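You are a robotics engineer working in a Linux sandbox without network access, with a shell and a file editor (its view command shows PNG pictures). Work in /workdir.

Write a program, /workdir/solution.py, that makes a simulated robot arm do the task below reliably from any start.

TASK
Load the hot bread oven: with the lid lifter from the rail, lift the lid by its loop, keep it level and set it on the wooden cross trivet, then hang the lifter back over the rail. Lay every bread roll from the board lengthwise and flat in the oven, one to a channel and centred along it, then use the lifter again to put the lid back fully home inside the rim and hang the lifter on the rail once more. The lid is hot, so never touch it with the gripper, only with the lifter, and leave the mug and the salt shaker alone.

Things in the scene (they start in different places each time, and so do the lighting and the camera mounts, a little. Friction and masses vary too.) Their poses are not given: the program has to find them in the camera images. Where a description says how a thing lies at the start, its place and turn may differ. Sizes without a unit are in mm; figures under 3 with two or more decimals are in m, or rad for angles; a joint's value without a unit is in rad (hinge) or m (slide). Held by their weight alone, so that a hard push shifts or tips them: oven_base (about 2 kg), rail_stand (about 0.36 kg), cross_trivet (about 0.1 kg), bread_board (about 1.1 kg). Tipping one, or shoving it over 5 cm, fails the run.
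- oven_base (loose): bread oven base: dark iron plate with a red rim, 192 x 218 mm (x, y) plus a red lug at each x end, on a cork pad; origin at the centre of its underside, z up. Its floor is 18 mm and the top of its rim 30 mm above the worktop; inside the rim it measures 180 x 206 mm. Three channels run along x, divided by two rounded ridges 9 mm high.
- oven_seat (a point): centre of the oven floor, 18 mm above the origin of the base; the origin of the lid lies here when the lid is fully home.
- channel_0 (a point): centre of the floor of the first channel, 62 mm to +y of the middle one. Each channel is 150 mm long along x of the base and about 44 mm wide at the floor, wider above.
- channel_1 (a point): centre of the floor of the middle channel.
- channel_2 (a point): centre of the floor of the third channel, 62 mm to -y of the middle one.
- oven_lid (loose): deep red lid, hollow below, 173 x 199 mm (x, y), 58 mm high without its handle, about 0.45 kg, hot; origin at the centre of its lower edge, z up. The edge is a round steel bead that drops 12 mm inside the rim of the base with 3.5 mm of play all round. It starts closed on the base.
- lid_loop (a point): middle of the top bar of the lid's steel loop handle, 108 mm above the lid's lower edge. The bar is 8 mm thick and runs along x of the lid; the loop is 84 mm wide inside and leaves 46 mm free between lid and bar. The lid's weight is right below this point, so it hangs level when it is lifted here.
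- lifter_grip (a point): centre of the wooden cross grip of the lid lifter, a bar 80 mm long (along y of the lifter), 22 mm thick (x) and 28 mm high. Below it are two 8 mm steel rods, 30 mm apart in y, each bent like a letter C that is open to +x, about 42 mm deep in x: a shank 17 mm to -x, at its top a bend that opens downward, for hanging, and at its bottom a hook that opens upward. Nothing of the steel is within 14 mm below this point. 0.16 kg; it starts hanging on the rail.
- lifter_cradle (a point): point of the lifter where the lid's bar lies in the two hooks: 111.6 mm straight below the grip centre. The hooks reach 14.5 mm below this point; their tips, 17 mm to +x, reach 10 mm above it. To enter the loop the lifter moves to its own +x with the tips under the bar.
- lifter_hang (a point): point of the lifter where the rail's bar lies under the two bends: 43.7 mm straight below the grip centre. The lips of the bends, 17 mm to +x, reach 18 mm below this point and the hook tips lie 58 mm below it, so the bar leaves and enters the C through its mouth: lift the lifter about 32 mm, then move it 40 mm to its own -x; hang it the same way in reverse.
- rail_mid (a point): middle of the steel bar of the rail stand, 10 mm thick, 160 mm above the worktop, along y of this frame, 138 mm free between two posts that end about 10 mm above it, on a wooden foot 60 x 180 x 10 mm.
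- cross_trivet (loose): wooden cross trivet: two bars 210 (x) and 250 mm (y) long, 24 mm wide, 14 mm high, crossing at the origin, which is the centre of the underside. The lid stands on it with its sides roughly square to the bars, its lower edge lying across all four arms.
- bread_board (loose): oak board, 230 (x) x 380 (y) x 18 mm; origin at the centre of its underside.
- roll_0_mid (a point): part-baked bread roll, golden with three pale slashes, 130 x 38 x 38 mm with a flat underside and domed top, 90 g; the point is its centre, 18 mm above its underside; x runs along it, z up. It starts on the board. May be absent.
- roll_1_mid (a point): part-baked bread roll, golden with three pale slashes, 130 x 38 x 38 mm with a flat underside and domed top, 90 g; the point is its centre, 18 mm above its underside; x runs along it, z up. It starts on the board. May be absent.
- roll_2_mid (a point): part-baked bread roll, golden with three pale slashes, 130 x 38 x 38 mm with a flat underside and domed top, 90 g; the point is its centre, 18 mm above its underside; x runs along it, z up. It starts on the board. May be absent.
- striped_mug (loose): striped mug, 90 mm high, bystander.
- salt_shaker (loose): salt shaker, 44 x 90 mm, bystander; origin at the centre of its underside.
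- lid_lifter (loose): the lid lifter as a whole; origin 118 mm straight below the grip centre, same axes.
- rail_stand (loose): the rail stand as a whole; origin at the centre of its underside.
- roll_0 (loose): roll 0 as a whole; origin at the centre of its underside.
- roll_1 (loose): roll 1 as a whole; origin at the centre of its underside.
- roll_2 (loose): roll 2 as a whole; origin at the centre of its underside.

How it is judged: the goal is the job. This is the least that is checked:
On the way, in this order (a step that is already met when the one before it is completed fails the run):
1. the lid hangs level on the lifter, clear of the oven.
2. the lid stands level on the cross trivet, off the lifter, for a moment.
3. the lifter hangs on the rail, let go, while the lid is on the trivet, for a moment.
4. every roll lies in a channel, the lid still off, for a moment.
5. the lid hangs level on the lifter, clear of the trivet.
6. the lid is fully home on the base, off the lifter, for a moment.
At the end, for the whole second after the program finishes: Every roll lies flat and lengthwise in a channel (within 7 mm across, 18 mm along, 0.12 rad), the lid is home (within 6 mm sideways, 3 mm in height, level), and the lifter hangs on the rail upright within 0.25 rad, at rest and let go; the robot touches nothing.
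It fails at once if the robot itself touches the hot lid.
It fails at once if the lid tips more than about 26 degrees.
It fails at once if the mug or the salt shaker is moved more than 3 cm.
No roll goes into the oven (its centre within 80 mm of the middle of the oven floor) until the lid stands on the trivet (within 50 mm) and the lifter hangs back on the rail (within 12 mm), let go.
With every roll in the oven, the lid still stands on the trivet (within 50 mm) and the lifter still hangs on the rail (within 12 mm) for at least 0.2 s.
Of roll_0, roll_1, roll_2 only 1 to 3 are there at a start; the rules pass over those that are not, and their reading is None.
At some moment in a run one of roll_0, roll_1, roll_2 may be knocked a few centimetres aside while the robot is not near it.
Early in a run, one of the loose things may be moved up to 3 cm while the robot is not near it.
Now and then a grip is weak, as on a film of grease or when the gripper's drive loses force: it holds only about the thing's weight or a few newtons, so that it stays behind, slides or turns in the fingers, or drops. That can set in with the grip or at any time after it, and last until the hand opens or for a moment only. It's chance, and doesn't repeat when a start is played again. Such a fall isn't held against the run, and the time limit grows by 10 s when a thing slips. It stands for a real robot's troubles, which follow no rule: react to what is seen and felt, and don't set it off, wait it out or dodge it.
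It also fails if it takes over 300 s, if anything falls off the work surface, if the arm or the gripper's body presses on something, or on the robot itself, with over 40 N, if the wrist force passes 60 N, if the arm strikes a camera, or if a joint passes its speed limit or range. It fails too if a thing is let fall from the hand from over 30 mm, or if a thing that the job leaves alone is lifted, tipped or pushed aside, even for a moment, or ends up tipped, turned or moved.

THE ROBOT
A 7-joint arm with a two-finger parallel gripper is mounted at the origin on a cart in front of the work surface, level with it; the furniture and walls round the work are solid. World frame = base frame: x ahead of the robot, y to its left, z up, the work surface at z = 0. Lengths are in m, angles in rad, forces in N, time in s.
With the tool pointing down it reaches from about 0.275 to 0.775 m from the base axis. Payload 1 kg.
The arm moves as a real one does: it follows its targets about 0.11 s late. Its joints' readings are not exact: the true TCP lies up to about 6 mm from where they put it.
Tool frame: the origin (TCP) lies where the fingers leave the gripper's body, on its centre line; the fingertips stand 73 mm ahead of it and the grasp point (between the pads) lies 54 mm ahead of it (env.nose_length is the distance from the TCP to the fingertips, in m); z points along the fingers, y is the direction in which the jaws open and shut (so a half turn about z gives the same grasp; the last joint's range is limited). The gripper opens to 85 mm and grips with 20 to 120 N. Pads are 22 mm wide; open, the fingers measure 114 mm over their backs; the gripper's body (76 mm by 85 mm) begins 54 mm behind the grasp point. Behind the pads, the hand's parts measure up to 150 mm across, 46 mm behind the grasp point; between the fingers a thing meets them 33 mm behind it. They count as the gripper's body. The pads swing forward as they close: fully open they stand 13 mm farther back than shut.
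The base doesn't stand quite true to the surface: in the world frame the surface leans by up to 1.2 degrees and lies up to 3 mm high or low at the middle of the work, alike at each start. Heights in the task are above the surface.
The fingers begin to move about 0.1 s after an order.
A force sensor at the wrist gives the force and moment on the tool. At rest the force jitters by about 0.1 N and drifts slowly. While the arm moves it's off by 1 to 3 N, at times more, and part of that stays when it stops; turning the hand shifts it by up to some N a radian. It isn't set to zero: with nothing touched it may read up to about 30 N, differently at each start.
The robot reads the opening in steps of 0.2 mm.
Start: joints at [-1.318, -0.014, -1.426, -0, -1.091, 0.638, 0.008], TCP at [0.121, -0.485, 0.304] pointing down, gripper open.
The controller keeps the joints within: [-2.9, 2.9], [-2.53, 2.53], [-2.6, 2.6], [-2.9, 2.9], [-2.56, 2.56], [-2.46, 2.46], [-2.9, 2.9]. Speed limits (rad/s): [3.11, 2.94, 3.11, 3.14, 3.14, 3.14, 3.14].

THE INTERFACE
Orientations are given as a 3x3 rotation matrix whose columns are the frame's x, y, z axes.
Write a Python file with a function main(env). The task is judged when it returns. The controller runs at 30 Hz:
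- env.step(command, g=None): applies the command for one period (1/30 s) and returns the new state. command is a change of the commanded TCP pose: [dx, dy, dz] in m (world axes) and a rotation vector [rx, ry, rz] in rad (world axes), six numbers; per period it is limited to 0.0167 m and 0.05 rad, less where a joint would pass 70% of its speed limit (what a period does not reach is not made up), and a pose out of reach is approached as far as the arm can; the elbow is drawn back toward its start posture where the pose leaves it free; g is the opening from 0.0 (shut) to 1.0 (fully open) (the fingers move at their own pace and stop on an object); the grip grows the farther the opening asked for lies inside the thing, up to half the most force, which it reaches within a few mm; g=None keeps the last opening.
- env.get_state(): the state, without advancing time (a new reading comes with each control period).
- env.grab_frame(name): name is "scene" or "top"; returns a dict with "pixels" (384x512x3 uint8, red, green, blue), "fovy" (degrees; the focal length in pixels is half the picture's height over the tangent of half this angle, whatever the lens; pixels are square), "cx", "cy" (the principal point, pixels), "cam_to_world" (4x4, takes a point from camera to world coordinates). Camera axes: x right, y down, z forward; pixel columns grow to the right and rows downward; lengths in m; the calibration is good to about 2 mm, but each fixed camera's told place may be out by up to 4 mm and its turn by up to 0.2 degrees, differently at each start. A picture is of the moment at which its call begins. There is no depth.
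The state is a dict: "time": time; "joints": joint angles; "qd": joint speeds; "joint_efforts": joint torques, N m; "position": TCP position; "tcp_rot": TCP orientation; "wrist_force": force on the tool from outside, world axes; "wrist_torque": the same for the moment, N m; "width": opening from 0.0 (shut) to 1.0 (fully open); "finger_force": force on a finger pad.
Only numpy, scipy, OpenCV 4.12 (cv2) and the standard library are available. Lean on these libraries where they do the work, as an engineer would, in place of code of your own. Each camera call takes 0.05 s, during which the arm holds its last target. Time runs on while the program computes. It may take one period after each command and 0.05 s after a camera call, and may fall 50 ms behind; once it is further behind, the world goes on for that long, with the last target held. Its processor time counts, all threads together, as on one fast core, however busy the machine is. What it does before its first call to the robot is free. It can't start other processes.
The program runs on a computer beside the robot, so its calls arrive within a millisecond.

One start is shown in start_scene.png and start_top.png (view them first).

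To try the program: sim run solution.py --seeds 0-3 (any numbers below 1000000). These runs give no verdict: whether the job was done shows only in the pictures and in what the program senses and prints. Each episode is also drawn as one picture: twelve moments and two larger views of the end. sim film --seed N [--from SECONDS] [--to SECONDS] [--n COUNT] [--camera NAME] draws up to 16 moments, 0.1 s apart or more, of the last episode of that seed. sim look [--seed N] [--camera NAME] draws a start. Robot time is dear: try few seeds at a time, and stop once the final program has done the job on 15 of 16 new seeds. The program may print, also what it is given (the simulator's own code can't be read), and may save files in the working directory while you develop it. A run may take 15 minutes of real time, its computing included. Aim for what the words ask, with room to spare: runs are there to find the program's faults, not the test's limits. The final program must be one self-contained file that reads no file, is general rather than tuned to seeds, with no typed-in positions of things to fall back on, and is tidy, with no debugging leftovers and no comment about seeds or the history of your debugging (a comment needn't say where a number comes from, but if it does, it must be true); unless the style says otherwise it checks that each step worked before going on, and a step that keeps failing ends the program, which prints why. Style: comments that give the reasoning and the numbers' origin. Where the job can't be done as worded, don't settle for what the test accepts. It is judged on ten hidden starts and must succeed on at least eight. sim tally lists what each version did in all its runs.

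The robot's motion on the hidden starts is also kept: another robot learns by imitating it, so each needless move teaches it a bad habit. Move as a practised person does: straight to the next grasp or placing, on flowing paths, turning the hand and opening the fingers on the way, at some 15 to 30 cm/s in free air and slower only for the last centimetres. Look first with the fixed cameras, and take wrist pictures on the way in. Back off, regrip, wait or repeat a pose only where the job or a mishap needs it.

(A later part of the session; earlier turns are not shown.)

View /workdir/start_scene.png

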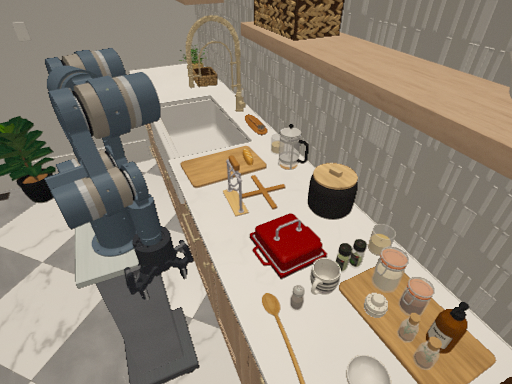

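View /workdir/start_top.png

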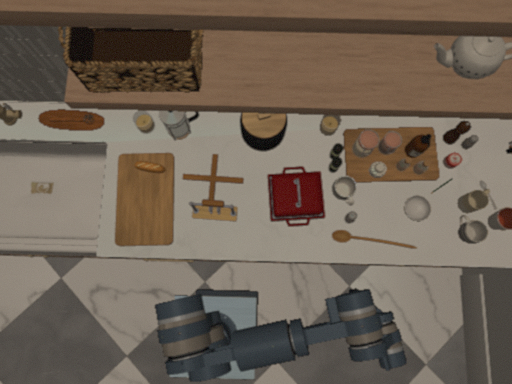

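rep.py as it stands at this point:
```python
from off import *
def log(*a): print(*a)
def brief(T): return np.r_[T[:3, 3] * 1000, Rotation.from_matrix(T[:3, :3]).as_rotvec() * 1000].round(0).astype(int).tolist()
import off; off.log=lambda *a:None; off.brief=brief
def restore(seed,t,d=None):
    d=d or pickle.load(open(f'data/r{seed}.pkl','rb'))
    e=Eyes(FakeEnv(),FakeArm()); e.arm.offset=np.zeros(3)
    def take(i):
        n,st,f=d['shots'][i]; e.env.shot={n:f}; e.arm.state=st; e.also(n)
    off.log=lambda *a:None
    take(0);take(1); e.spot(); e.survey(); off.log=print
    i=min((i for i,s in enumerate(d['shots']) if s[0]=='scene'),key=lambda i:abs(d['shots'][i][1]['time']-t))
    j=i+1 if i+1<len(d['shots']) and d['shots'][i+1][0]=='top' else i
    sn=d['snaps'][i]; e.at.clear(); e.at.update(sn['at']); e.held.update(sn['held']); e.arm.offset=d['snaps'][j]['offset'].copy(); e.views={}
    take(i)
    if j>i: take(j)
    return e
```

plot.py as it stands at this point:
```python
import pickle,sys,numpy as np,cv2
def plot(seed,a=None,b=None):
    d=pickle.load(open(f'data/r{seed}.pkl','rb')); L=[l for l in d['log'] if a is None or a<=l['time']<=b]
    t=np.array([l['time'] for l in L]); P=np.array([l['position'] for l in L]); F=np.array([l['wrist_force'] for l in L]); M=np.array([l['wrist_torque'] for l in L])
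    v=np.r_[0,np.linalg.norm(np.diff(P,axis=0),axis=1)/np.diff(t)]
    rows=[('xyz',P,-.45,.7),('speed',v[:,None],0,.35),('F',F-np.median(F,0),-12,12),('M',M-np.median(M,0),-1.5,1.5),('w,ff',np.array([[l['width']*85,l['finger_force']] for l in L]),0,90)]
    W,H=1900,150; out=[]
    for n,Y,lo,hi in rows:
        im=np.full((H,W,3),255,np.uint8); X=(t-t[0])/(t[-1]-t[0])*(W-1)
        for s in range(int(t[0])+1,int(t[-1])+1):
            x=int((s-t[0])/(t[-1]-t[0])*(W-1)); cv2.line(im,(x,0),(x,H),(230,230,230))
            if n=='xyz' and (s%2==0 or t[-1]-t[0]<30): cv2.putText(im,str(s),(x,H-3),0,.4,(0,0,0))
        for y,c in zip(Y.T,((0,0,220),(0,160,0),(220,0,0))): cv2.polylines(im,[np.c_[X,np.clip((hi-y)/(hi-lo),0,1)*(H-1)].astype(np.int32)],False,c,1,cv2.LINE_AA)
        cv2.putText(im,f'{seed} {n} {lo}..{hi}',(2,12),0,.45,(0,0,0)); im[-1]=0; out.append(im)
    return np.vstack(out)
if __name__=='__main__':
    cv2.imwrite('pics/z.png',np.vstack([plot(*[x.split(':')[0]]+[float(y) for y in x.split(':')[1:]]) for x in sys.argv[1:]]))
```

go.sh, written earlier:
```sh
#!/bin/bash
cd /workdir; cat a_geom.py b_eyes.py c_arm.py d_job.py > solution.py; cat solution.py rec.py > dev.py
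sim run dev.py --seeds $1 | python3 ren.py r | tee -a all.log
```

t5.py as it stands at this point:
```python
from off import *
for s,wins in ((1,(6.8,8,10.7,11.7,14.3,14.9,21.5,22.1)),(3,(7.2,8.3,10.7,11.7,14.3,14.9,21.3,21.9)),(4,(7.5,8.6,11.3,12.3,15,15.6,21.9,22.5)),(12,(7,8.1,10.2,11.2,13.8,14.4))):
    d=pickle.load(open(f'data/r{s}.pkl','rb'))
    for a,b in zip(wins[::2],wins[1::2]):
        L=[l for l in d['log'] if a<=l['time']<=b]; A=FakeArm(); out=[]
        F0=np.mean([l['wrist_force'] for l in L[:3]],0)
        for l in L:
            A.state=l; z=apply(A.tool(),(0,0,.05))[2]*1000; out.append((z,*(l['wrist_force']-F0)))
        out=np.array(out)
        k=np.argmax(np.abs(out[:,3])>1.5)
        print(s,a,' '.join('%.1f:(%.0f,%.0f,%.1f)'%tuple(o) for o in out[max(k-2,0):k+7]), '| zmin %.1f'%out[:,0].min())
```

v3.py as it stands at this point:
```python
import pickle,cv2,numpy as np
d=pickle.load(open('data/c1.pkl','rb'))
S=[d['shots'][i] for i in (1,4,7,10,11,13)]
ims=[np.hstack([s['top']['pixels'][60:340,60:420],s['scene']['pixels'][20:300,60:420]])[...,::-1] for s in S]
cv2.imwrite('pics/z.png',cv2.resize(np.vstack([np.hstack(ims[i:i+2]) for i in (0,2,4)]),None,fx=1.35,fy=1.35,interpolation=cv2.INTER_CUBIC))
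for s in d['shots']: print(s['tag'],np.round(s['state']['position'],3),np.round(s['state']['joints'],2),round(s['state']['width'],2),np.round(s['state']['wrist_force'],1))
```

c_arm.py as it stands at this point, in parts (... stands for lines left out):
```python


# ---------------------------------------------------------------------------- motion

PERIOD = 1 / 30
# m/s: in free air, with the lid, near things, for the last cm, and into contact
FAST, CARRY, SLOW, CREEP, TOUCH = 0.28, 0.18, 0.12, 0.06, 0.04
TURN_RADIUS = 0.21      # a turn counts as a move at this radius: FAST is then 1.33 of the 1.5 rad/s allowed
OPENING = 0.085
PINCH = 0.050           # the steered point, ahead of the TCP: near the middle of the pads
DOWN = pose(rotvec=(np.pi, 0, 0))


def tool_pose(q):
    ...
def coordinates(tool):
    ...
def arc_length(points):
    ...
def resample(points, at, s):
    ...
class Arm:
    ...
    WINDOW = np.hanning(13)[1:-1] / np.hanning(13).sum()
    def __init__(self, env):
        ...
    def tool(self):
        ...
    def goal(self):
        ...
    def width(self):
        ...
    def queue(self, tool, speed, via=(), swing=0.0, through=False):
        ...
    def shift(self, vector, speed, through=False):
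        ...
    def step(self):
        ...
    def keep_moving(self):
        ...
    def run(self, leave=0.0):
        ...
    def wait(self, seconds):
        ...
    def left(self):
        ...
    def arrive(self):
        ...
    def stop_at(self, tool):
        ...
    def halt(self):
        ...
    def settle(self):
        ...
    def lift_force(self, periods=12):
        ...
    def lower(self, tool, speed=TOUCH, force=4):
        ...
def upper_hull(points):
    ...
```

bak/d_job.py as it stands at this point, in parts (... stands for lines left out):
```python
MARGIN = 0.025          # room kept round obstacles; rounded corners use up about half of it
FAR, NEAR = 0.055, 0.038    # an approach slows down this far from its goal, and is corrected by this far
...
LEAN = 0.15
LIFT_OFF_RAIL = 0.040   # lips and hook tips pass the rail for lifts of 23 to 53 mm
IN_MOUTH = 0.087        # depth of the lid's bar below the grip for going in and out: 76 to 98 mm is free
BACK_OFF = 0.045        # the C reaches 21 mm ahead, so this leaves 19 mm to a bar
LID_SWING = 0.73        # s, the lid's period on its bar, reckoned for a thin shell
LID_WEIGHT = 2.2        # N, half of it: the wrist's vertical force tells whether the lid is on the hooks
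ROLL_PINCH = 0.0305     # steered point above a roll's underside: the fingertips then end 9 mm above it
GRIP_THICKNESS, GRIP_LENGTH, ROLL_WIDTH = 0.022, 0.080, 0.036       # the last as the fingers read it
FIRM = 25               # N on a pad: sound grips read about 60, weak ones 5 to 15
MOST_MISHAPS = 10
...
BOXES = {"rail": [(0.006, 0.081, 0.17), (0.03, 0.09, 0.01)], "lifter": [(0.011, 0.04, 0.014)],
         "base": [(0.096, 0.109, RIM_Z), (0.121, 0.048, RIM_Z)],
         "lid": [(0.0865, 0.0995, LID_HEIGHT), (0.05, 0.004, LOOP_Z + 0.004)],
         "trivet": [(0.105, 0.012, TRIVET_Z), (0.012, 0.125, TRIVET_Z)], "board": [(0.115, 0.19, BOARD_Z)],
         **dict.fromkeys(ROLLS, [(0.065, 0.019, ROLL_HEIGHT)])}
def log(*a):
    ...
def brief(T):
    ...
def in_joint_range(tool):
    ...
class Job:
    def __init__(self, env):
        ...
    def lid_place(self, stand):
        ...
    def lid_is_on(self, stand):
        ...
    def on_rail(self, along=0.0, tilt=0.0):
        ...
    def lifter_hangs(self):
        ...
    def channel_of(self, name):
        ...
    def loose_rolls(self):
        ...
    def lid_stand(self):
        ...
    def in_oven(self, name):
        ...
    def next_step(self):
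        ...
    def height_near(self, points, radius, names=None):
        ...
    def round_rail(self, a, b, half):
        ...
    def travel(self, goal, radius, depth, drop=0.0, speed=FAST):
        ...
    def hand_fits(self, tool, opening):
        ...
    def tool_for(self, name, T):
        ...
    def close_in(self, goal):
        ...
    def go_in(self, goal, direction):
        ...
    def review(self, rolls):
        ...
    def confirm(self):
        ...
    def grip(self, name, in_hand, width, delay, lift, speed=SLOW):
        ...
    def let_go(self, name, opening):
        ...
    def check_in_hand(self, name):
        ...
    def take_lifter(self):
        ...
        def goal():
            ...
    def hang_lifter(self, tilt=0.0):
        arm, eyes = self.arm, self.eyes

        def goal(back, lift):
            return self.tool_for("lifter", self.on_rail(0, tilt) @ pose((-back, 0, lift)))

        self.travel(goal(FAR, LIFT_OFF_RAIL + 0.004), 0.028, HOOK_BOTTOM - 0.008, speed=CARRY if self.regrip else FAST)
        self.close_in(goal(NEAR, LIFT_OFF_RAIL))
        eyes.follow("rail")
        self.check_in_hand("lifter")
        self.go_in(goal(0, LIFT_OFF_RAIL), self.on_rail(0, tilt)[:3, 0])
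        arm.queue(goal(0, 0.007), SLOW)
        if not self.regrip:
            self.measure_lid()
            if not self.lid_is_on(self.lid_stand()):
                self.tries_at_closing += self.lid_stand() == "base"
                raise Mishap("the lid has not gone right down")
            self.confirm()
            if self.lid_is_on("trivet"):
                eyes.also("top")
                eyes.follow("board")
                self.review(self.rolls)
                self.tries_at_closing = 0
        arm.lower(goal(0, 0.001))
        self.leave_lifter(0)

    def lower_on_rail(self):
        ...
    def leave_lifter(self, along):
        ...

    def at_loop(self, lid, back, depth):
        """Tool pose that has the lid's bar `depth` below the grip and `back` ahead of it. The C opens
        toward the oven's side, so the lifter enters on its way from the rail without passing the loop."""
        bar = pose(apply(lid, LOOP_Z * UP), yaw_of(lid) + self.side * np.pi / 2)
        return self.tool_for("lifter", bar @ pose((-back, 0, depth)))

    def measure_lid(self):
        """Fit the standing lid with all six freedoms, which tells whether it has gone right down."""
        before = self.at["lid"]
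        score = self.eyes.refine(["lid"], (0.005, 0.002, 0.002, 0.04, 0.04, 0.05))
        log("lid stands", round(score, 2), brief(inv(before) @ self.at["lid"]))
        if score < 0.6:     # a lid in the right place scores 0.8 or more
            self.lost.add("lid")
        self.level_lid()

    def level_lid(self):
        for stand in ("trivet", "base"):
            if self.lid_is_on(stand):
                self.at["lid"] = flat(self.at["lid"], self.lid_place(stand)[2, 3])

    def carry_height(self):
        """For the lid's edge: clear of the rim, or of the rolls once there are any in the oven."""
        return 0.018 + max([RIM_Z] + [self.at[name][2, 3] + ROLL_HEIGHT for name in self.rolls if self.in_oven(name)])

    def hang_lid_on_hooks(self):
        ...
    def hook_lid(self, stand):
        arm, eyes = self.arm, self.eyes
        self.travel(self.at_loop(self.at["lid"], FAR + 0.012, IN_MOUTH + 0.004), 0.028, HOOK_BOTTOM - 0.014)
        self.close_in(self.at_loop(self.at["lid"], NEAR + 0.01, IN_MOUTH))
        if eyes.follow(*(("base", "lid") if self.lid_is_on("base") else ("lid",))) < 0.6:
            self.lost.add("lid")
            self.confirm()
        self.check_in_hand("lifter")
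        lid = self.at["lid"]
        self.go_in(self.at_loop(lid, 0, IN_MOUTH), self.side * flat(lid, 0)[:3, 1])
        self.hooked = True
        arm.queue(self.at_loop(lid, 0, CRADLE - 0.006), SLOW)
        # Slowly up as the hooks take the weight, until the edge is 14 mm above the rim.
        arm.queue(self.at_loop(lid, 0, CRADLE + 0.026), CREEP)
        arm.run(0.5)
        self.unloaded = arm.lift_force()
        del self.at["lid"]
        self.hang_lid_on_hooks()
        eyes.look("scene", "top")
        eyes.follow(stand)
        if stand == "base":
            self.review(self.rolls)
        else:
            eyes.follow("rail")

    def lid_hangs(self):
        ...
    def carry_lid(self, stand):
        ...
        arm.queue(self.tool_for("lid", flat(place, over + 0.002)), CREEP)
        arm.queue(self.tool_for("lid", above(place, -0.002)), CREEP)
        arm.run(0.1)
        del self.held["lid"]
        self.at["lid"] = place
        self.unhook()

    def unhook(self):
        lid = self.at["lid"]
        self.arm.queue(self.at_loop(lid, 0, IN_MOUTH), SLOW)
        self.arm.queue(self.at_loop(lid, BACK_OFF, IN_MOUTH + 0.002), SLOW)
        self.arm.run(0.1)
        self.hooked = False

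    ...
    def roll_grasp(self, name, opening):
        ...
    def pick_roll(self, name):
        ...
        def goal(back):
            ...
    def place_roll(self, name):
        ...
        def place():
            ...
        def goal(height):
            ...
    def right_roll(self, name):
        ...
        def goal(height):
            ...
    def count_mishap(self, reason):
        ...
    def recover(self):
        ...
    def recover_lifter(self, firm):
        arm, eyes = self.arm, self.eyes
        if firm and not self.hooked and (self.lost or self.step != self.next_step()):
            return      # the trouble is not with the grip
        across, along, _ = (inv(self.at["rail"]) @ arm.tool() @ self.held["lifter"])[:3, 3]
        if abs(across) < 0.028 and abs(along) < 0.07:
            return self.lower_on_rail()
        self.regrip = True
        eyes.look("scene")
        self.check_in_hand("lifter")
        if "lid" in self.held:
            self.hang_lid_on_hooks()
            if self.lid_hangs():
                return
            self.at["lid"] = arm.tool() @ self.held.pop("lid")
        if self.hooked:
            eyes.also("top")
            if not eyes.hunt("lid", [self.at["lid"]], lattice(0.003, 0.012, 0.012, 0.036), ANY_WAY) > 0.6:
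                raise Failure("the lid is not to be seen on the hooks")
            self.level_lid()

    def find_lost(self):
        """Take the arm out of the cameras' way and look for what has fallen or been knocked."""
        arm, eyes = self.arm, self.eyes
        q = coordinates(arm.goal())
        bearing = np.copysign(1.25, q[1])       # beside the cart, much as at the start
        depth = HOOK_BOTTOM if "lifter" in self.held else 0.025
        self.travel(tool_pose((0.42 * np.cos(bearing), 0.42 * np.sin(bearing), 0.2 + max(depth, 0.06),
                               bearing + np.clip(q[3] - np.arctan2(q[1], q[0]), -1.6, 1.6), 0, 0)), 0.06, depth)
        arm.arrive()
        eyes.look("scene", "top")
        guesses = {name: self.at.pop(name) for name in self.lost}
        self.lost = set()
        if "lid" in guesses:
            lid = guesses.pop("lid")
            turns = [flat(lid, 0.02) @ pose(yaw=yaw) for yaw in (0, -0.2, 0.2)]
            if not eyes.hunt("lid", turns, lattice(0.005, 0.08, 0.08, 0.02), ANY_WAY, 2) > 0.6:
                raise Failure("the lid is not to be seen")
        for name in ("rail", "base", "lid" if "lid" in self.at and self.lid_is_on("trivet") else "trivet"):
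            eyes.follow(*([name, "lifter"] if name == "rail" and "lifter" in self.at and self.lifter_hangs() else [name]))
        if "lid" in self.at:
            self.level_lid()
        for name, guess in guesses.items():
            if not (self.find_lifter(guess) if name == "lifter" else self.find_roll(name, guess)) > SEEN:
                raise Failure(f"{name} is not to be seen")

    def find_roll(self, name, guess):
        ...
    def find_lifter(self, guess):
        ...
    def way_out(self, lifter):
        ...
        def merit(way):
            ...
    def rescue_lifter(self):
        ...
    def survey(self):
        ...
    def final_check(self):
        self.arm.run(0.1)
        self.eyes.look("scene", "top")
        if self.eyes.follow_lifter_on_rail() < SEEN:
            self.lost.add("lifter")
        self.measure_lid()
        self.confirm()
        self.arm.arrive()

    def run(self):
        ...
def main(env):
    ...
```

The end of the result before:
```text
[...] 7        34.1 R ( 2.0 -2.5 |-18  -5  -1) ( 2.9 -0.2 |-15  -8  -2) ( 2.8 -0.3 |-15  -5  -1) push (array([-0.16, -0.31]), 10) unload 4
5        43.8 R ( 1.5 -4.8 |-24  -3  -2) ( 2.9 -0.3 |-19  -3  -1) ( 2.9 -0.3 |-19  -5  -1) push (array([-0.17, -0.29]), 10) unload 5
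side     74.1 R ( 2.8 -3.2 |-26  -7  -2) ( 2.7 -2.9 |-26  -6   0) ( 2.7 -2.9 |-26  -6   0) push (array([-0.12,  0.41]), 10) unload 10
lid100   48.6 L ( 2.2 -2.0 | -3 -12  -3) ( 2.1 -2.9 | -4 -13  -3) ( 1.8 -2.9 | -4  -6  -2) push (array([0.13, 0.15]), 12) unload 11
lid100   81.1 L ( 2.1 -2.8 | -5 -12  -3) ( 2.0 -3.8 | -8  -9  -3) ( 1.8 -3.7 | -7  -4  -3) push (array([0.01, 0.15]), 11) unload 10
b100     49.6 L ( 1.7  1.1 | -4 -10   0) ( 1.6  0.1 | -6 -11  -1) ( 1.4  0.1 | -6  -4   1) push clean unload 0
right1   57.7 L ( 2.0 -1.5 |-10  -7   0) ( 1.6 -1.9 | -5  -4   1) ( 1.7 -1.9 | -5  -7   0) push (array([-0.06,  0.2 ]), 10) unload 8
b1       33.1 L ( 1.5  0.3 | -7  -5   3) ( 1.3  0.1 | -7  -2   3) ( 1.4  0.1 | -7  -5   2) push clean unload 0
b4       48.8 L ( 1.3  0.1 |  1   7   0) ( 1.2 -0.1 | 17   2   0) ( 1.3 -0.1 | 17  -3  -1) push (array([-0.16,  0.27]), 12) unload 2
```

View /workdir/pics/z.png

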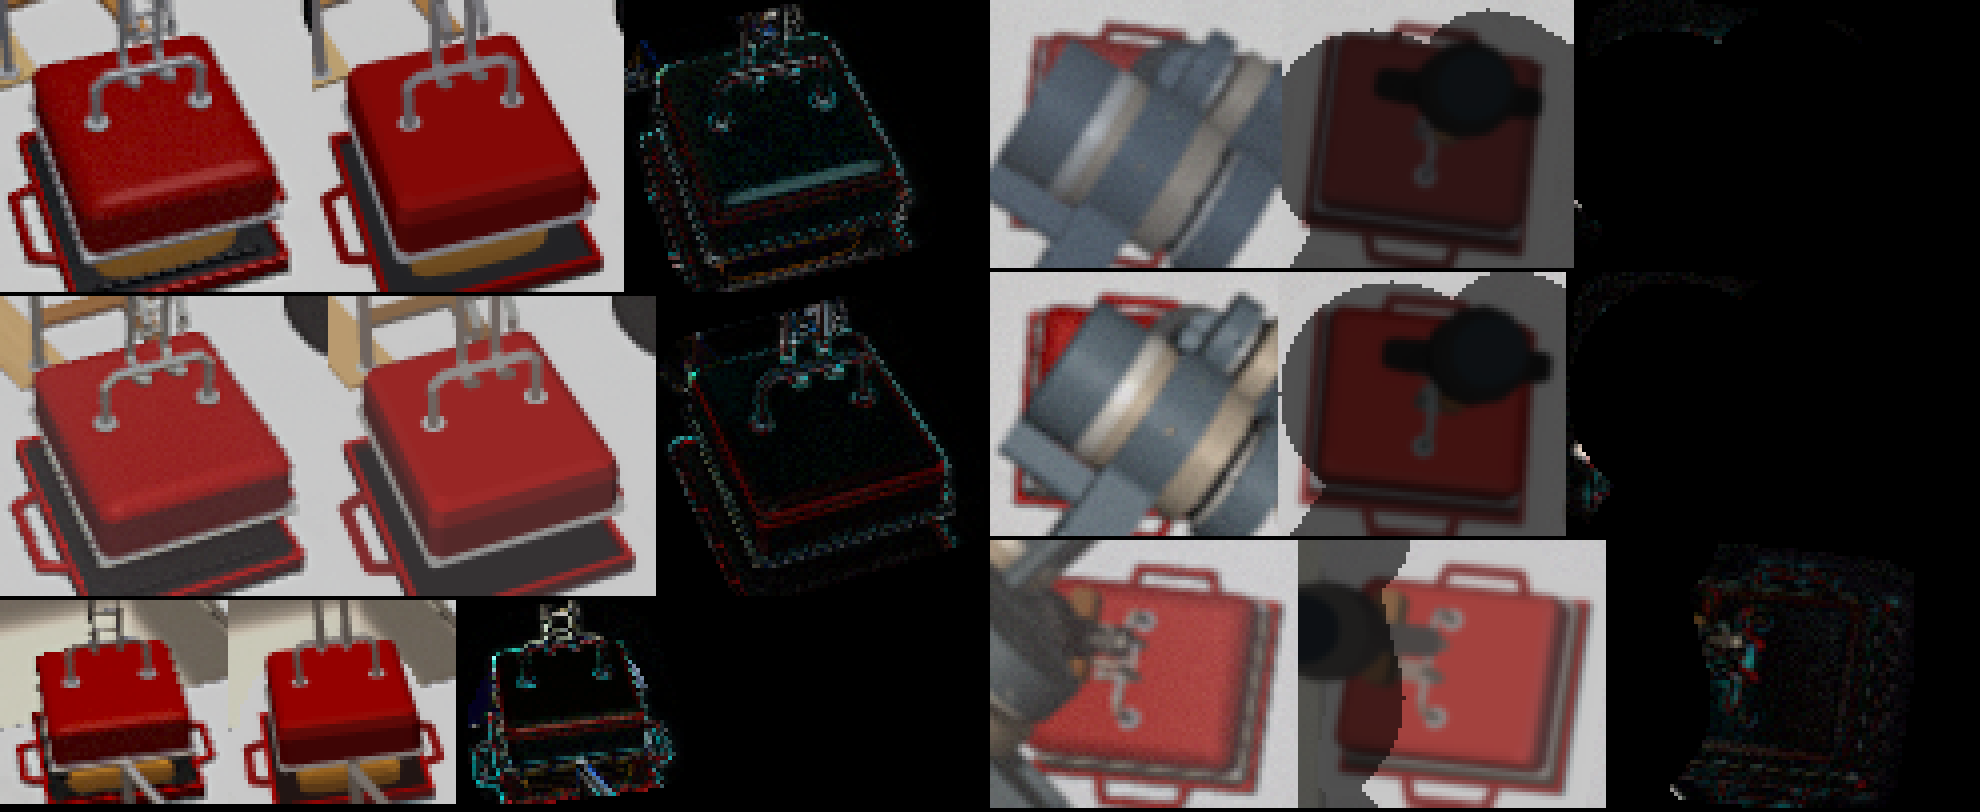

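```bash
cd /workdir; export OMP_NUM_THREADS=1; cat > t14.py <<'E'
from rep import *
import sys
rows=[]
for a in sys.argv[1:]:
    s,t0=a.split(':'); t0=float(t0)
    d=pickle.load(open(f'data/r{s}.pkl','rb')); L=d['log']; t=np.array([l['time'] for l in L])
    p=np.array(L[0]['position']); R=np.array(L[0]['tcp_rot']); tg=[]; me=[]
    for l in L:
        p=p+l['c'][:3]; R=Rotation.from_rotvec(l['c'][3:]).as_matrix()@R; tg.append(p+R[:,2]*.05-.22*(R@np.array(Rl if False else [0,0,0])))
        me.append((np.array(l['position']),np.array(l['tcp_rot']),p,R))
    i0=np.argmin(abs(t-t0)); arm=me[i0][1].T@(me[i0][1][:,2]*.05-.22*UP)
    tg=np.array([m[2]+m[3]@arm for m in me]); ms=np.array([m[0]+m[1]@arm for m in me])
    k=np.flatnonzero((t>t0-.6)&(t<t0+1.8)); dl=np.transpose([np.interp(t[k]-.11,t,c) for c in tg.T])
    im=np.full((200,600,3),255,np.uint8); X=(t[k]-t[k[0]])/2.4*600
    for v in range(-4,5): cv2.line(im,(0,100-v*20),(600,100-v*20),(200,200,200) if v else (0,0,0))
    for y,c in zip([*(ms[k]-dl).T*1e3,np.gradient(ms[k,2],t[k])*40],((0,0,220),(0,160,0),(220,0,0),(120,120,120))): cv2.polylines(im,[np.c_[X,100-20*y].astype(np.int32)],False,c,1,cv2.LINE_AA)
    cv2.putText(im,a,(2,12),0,.5,(0,0,0)); rows.append(im)
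cv2.imwrite('pics/z.png',np.vstack([np.hstack(rows[i:i+3]) for i in range(0,len(rows),3)]))
E
python3 t14.py try102:41.3 try102:47 try102:52.5 try102:74.4 try102:80.4 101:57 b100:49.6 b1:33.1 b4:48.8
```

View /workdir/pics/z.png

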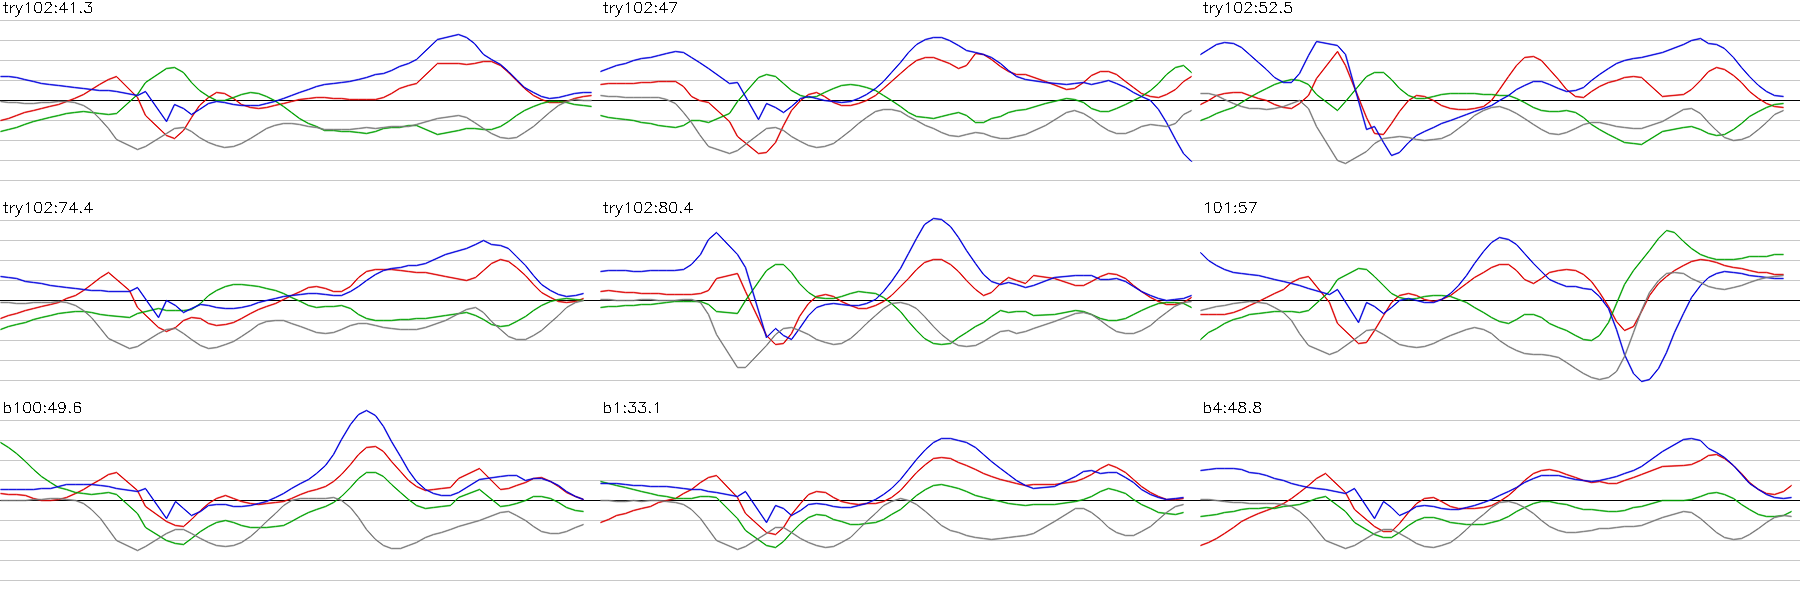

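```bash
cd /workdir; export OMP_NUM_THREADS=1; python3 - <<'E'
F={f:open(f).read() for f in ('a_geom.py','b_eyes.py','c_arm.py','d_job.py')}
def rep(f,a,b):
    assert F[f].count(a)==1,(f,F[f].count(a),a); F[f]=F[f].replace(a,b)
def cut(f,a,b,new=''):
    s=F[f]; i=s.index(a); j=s.index(b,i) if b else len(s); F[f]=s[:i]+new+s[j:]
A,B,C,D=F
rep(C,'0.06, 0.04\n','0.06, 0.035\n')
cut(D,'    def fit_lid','    def level_lid','''    def measure_lid(self):
        """Fit the lid on the base with all six freedoms, to see whether it has gone right down. If it has not,
        its high edge is the one on the rim, and the next try aims up to 2 mm away from that."""
        self.eyes.look("scene", "top")
        if self.eyes.refine(["lid"], (0.01, 0.01, 0.005, 0.1, 0.1, 0.05), blurs=(1.0, 0.5)) < LID_SEEN:
            self.lost.add("lid")
        elif not self.lid_is_on("base"):
            self.count_mishap("the lid has not gone right down")
            self.tries_at_closing += 1
            self.aim[:2] += np.clip(0.06 * (inv(self.at["base"]) @ self.at["lid"])[:2, 2], -0.002, 0.002)
        self.level_lid()

''')
rep(D,'''        self.held["lid"] = self.held["lifter"] @ pose(-CRADLE * UP, -self.side * np.pi / 2) @ pose(-LOOP_Z * UP)''',
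'''        """The heights at which the lid's weight left the hooks put it 1.3 mm lower than the figures do."""
        self.held["lid"] = self.held["lifter"] @ pose(-(CRADLE + LOOP_Z + 0.0013) * UP, -self.side * np.pi / 2)''')
cut(D,'    def set_lid_down','    def unhook','''    def set_lid_down(self, stand):
        """An edge that lands on the rim turns the lid about its bar and so drives itself farther out: only the
        3.5 mm of play count. Friction at the bar leaves the lid hanging as much as 0.035 rad askew, which is
        4 mm at the edge, so the edge is measured on the way down. It goes in at one steady speed, because
        speeding up swings it out by 2 mm or more."""
        arm, closing = self.arm, stand == "base"
        place = self.lid_place(stand) @ pose(self.aim * closing)
        rim, speed = (RIM_Z - SEAT_Z, TOUCH) if closing else (0, CREEP)

        def goal(height):
            return self.tool_for("lid", above(place, height))

        def sink_to(height):
            while arm.tool()[2, 3] > goal(height)[2, 3] and arm.left() > 0.5 * MM:
                arm.step()

        arm.queue(goal(rim + 0.03), SLOW)
        arm.run()
        arm.queue(goal(rim + 0.012), speed)
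        arm.wait(0.07)
        self.eyes.look("scene", "top")
        # The arm may hide the lid from above. The scene camera alone then needs the height, which a firm grip fixes.
        hanging, spread = self.held["lid"], (0.01, 0.01, 0.005 * self.regrip, 0.1, 0.03, 0.05)
        seen = self.eyes.refine(["lid"], spread, pivot=pose(LOOP_Z * UP), blurs=(1.0, 0.5)) > LID_SEEN
        slip = inv(hanging) @ self.held["lid"]
        self.held["lid"] = hanging @ flat(slip, slip[2, 3]) if seen else hanging
        if not seen:
            raise Mishap("the lid does not hang as it should")
        arm.queue(goal(rim + 0.009), speed)
        arm.queue(goal(-0.012 if closing else -0.004), speed)
        # A lid that still hangs 5 mm above the floor is inside the rim. One that does not may yet have slid in.
        sink_to(rim + 0.004)
        loaded = arm.lift_force(6)
        sink_to(0.005)
        in_doubt = closing and arm.lift_force(2) - loaded > LID_WEIGHT
        if in_doubt:
            sink_to(-0.006)
        del self.held["lid"]
        self.at["lid"] = place
        if in_doubt:
            self.measure_lid()

''')
rep(D,'''FIRM = 25 ''','''LID_SEEN = 0.6          # a lid drawn in the right place scores 0.8 or more
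FIRM = 25 ''')
F[D]=F[D].replace('("lid",))) < 0.6','("lid",))) < LID_SEEN').replace('eyes.follow("lid") < 0.6','eyes.follow("lid") < LID_SEEN').replace('ANY_WAY) > 0.6','ANY_WAY) > LID_SEEN').replace('ANY_WAY, 2) > 0.6','ANY_WAY, 2) > LID_SEEN')
rep(D,'''        self.measure_lid()
        if self.eyes.follow_lifter_on_rail() < SEEN:
            self.lost.add("lifter")
        self.confirm()
        self.arm.arrive()
''','''        self.measure_lid()
        if self.eyes.follow_lifter_on_rail() < SEEN:
            self.lost.add("lifter")
        self.confirm()
        self.arm.arrive()
''')
for f in F: open(f,'w').write(F[f])
E
grep -n "0\.6\b" d_job.py; ./go.sh 100,102,101,7 > last.log; grep -E "^seed|peaks|At |Done|Stopped|Error|File|refine \['lid|met|mm" last.log | cut -c1-200; sed -i 's/for z0,sp in (.*:$/for z0,sp in ((0,(.01,.01,0,.1,.03,.05)),):/' t13.py; python3 t13.py 100 102 101 7
```

```text
19:LID_SEEN = 0.6          # a lid drawn in the right place scores 0.8 or more
seed 100: ran (57.68 s)
  peaks (forces smoothed over 0.04 s; joint_speed as a share of its limit): {'wrist_N': 22.65, 'joint_speed': 0.59}
    11.48 refine ['lid'] 0.89 [0, -4, 0, -29, 13, 3]
    49.73 refine ['lid'] 0.85 [2, -4, 0, -5, -6, -9]
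    51.60 refine ['lid'] 0.82 [1, 0, -1, 3, -3, 9]
    56.28 refine ['lid'] 0.83 [0, 0, -1, 3, -5, 0]
    Done.
      roll0 in channel 2: -1 mm along, -2 mm across, -0.02 rad askew
      roll1 in channel 1: -2 mm along, -2 mm across, -0.01 rad askew
      roll2 in channel 0: -3 mm along, -3 mm across, -0.00 rad askew
      lid home: 1 mm from the middle
seed 102: ran (54.58 s)
  peaks (forces smoothed over 0.04 s; joint_speed as a share of its limit): {'wrist_N': 22.49, 'joint_speed': 0.61}
    At 3.9 s: the grip went weak.
    14.18 refine ['lid'] 0.88 [-1, 6, 0, 4, 11, -3]
    At 30.6 s: the grip went weak.
    47.70 refine ['lid'] 0.87 [2, 1, 0, -9, 4, -4]
    53.18 refine ['lid'] 0.91 [1, 0, 0, -7, 2, -1]
    Done.
      roll0 in channel 0: -1 mm along, -0 mm across, 0.00 rad askew
      roll1 in channel 2: -2 mm along, 0 mm across, -0.00 rad askew
      lid home: 1 mm from the middle
seed 101: ran (70.52 s)
  peaks (forces smoothed over 0.04 s; joint_speed as a share of its limit): {'wrist_N': 23.06, 'joint_speed': 0.6}
    10.68 refine ['lid'] 0.89 [-2, 4, 0, 4, 8, 6]
    At 34.5 s: earlier work needs doing again.
    At 53.3 s: the grip went weak.
    63.40 refine ['lid'] 0.9 [1, 0, 0, -32, 3, -5]
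    69.12 refine ['lid'] 0.89 [0, 0, 1, -6, -3, 3]
    Done.
      roll0 in channel 1: -4 mm along, 1 mm across, -0.01 rad askew
      roll1 in channel 0: -2 mm along, 0 mm across, -0.01 rad askew
      roll2 in channel 2: -0 mm along, -1 mm across, 0.02 rad askew
      lid home: 0 mm from the middle
seed 7: ran (40.35 s)
  peaks (forces smoothed over 0.04 s; joint_speed as a share of its limit): {'wrist_N': 13.45, 'joint_speed': 0.61}
    10.85 refine ['lid'] 0.91 [-1, 4, 0, 12, 7, -4]
    33.33 refine ['lid'] 0.9 [1, 3, 0, -11, 1, -8]
    38.95 refine ['lid'] 0.9 [0, 0, 1, 0, -3, 2]
    Done.
      roll0 in channel 1: -3 mm along, 0 mm across, -0.01 rad askew
      lid home: 0 mm from the middle
seed 7 drawn, picture: /workdir/pics/film_104_7.png
seed 100 drawn, picture: /workdir/pics/film_104_100.png
seed 101 drawn, picture: /workdir/pics/film_104_101.png
seed 102 drawn, picture: /workdir/pics/film_104_102.png
100      49.5 L ( 1.0 -0.1 | -7  -7  -1) push (array([0.15, 0.15]), 11) unload 0
102      47.4 R ( 0.4 -0.6 |-10   3   1) push clean unload -0
101      63.1 R ( 0.5 -0.5 |-33   1   0) push clean unload -0
7        33.1 R ( 1.1 -0.9 |-14  -3   0) push clean unload -1
Traceback (most recent call last):
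  File "/workdir/t13.py", line 22, in <module>
    tile(ims,cols=2)
    ~~~~^^^^^^^^^^^^
  File "/workdir/off.py", line 23, in tile
    W=max(i.shape[1] for i in ims)+6
      ~~~^^^^^^^^^^^^^^^^^^^^^^^^^
ValueError: max() iterable argument is empty
```

```bash
cd /workdir; python3 plot.py 7:0:40 101:30:70; sed -n '/^seed 101/,/^seed 7/p' last.log | sed -n '/At 34.5/,$p' | grep -E "==|At |grip|lid_hangs|oven" | cut -c1-140 | head -50
```

View /workdir/pics/z.png

```text
    At 34.5 s: earlier work needs doing again.
    34.55 == recover
    34.85 == pick_roll roll2
    38.07 follow ('roll2',) ['scene'] 0.94 [0, 0, 0, 0, 0, 0] oven [-24, -65, 18, 0, 0, -2]
    38.32 follow ('roll0',) ['scene', 'top'] 0.88 [-1, 1, 0, 0, 0, -7] oven [-4, 1, 18, 0, 0, -14]
    39.92 grip roll2 0.0359 60
    39.92 == place_roll roll2
    42.25 == pick_roll roll1
    45.68 follow ('roll0',) ['scene', 'top'] 0.94 [0, 0, 0, 0, 0, 1] oven [-4, 1, 18, 0, 0, -13]
    45.75 follow ('roll2',) ['scene', 'top'] 0.95 [0, 0, 0, 0, 0, 11] oven [0, -62, 18, 0, 0, 11]
    46.38 grip roll1 0.0359 68
    46.38 == place_roll roll1
    50.12 == take_lifter
    52.25 follow ('roll0',) ['scene', 'top'] 0.94 [0, 0, 0, 0, 0, 1] oven [-4, 1, 18, 0, 0, -13]
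    52.32 follow ('roll1',) ['scene', 'top'] 0.9 [-2, 0, 0, 0, 0, -13] oven [-2, 62, 18, 0, 0, -13]
    52.38 follow ('roll2',) ['scene', 'top'] 0.95 [0, 0, 0, 0, 0, 3] oven [0, -63, 18, 0, 0, 14]
    53.05 grip lifter 0.0213 59
    53.05 == hook_lid base
    At 53.3 s: the grip went weak.
    53.28 == recover
    53.58 == lower_on_rail
    54.25 == take_lifter
    55.62 follow ('roll0',) ['scene', 'top'] 0.94 [0, 0, 0, 0, 0, -1] oven [-4, 1, 18, 0, 0, -13]
    55.68 follow ('roll1',) ['scene', 'top'] 0.91 [0, 0, 0, 0, 0, 0] oven [-2, 62, 18, 0, 0, -13]
    55.75 follow ('roll2',) ['scene', 'top'] 0.95 [0, 0, 0, 0, 0, 1] oven [0, -63, 18, 0, 0, 15]
    56.42 grip lifter 0.0213 59
    56.42 == hook_lid base
    60.07 follow ('roll0',) ['scene', 'top'] 0.94 [0, 0, 0, 0, 0, 0] oven [-4, 1, 18, 0, 0, -12]
    60.13 follow ('roll1',) ['scene', 'top'] 0.91 [0, 0, 0, 0, 0, 1] oven [-2, 62, 18, 0, 0, -11]
    60.17 follow ('roll2',) ['scene', 'top'] 0.95 [0, 0, 0, 0, 0, 1] oven [0, -63, 18, 0, 0, 17]
    60.17 == carry_lid base
    60.70 lid_hangs 3.5
    62.67 == set_lid_down base
    64.50 == unhook
    65.17 == hang_lifter
    68.38 == final_check
```

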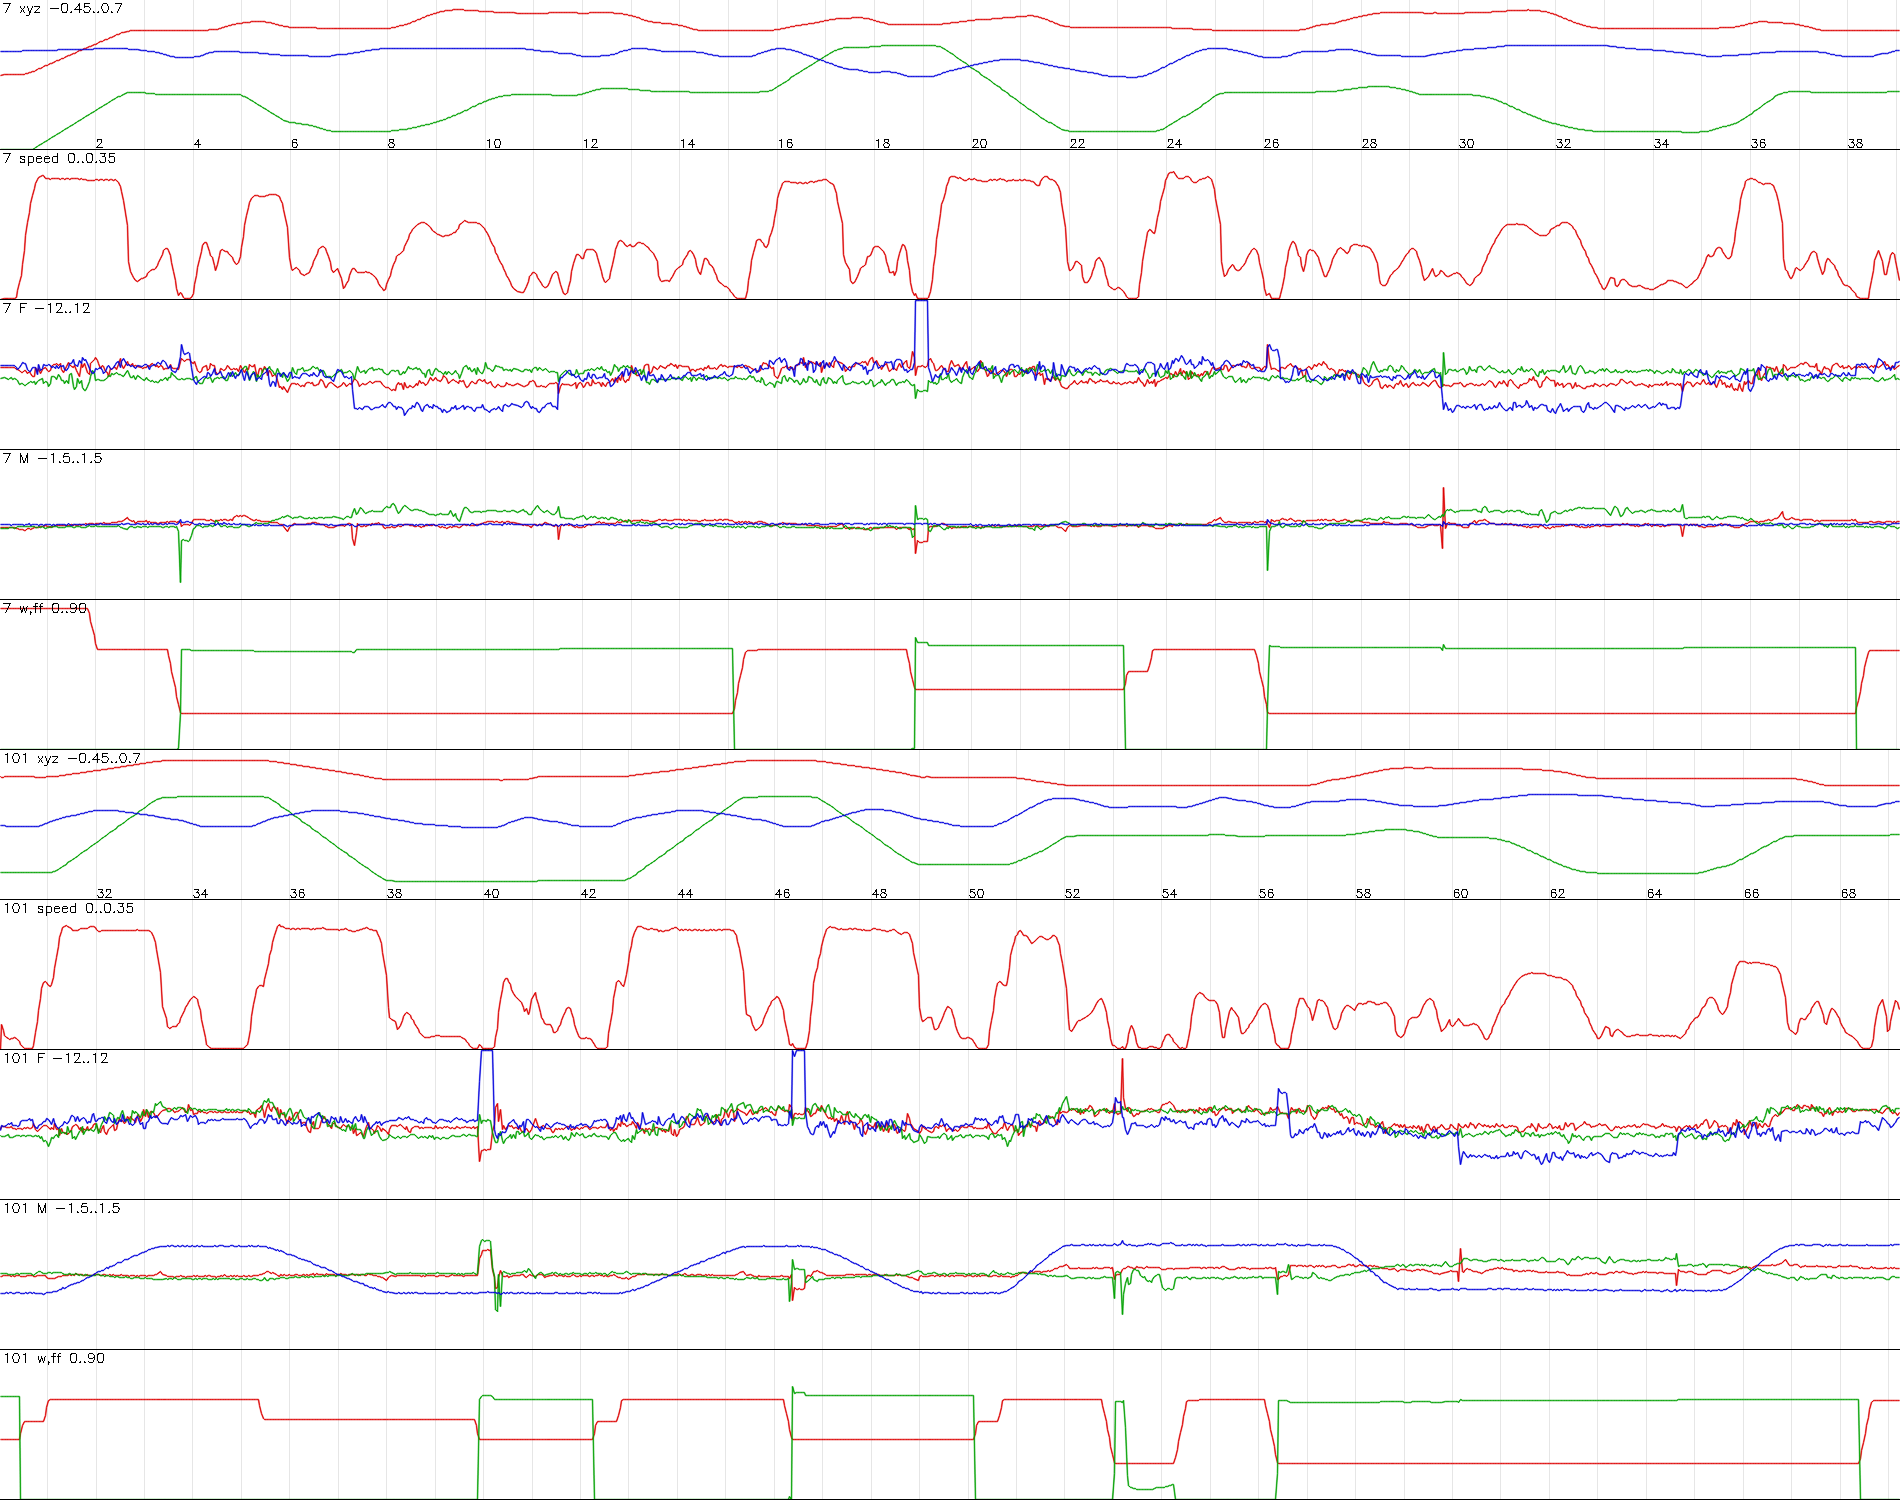

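```bash
cd /workdir; export OMP_NUM_THREADS=1; python3 - <<'E'
F={f:open(f).read() for f in ('a_geom.py','b_eyes.py','c_arm.py','d_job.py')}
def rep(f,a,b):
    assert F[f].count(a)==1,(f,F[f].count(a),a); F[f]=F[f].replace(a,b)
A,B,C,D=F
rep(D,'def channel_of(self, name):','def channel_of(self, name, along=0.014):')
rep(D,'abs(off[0, 3]) < 0.014 and','abs(off[0, 3]) < along and')
rep(D,'''        self.review(set(self.rolls) - set(self.loose_rolls()))
        self.confirm()
''','''        laid = set(self.rolls) - set(self.loose_rolls())
        self.review(laid)
        # A roll that has only slid along its channel is in nobody's way, and can wait until the hand is there.
        if self.lost or not self.lifter_hangs() or any(self.channel_of(other, 0.03) is None for other in laid):
            self.confirm()
''')
rep(D,'self.review(set(self.loose_rolls()) - {name})','self.review([other for other in self.rolls if other != name and not self.in_oven(other)])')
rep(D,'-(0.08 if tight else 0.014) * grasp[:3, 2])','-max(0.014, beside + 0.01) * grasp[:3, 2])')
for f in F: open(f,'w').write(F[f])
E
cat a_geom.py b_eyes.py c_arm.py d_job.py > solution.py; python3 -m pyflakes solution.py; awk 'length>120' solution.py; sim run solution.py --seeds 200-203
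```

```text
seed 200: ran (40.32 s)
  peaks (forces smoothed over 0.04 s; joint_speed as a share of its limit): {'wrist_N': 13.49, 'joint_speed': 0.6}
  printed:
    Done.
      roll0 in channel 1: -0 mm along, -2 mm across, 0.00 rad askew
      lid home: 0 mm from the middle
      lifter on the rail: 0.04 rad from upright
seed 201: ran (48.25 s)
  peaks (forces smoothed over 0.04 s; joint_speed as a share of its limit): {'wrist_N': 22.93, 'joint_speed': 0.59}
  printed:
    Done.
      roll0 in channel 2: -4 mm along, -1 mm across, -0.00 rad askew
      roll1 in channel 0: -5 mm along, -1 mm across, -0.01 rad askew
      lid home: 1 mm from the middle
      lifter on the rail: 0.02 rad from upright
seed 202: ran (48.48 s)
  peaks (forces smoothed over 0.04 s; joint_speed as a share of its limit): {'wrist_N': 23.75, 'joint_speed': 0.6}
  printed:
    Done.
      roll0 in channel 0: -4 mm along, -1 mm across, -0.01 rad askew
      roll1 in channel 2: -4 mm along, -0 mm across, 0.00 rad askew
      lid home: 1 mm from the middle
      lifter on the rail: 0.02 rad from upright
seed 203: ran (60.42 s)
  peaks (forces smoothed over 0.04 s; joint_speed as a share of its limit): {'wrist_N': 24.62, 'joint_speed': 0.62}
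  printed:
    At 36.0 s: the grip went weak.
    Done.
      roll0 in channel 2: -3 mm along, -2 mm across, -0.01 rad askew
      roll1 in channel 0: -5 mm along, -2 mm across, -0.00 rad askew
      roll2 in channel 1: -4 mm along, -1 mm across, -0.00 rad askew
      lid home: 1 mm from the middle
      lifter on the rail: 0.03 rad from upright
seed 200 drawn, picture: /workdir/pics/film_108_200.png
seed 201 drawn, picture: /workdir/pics/film_108_201.png
seed 202 drawn, picture: /workdir/pics/film_108_202.png
seed 203 drawn, picture: /workdir/pics/film_108_203.png
4 run
```

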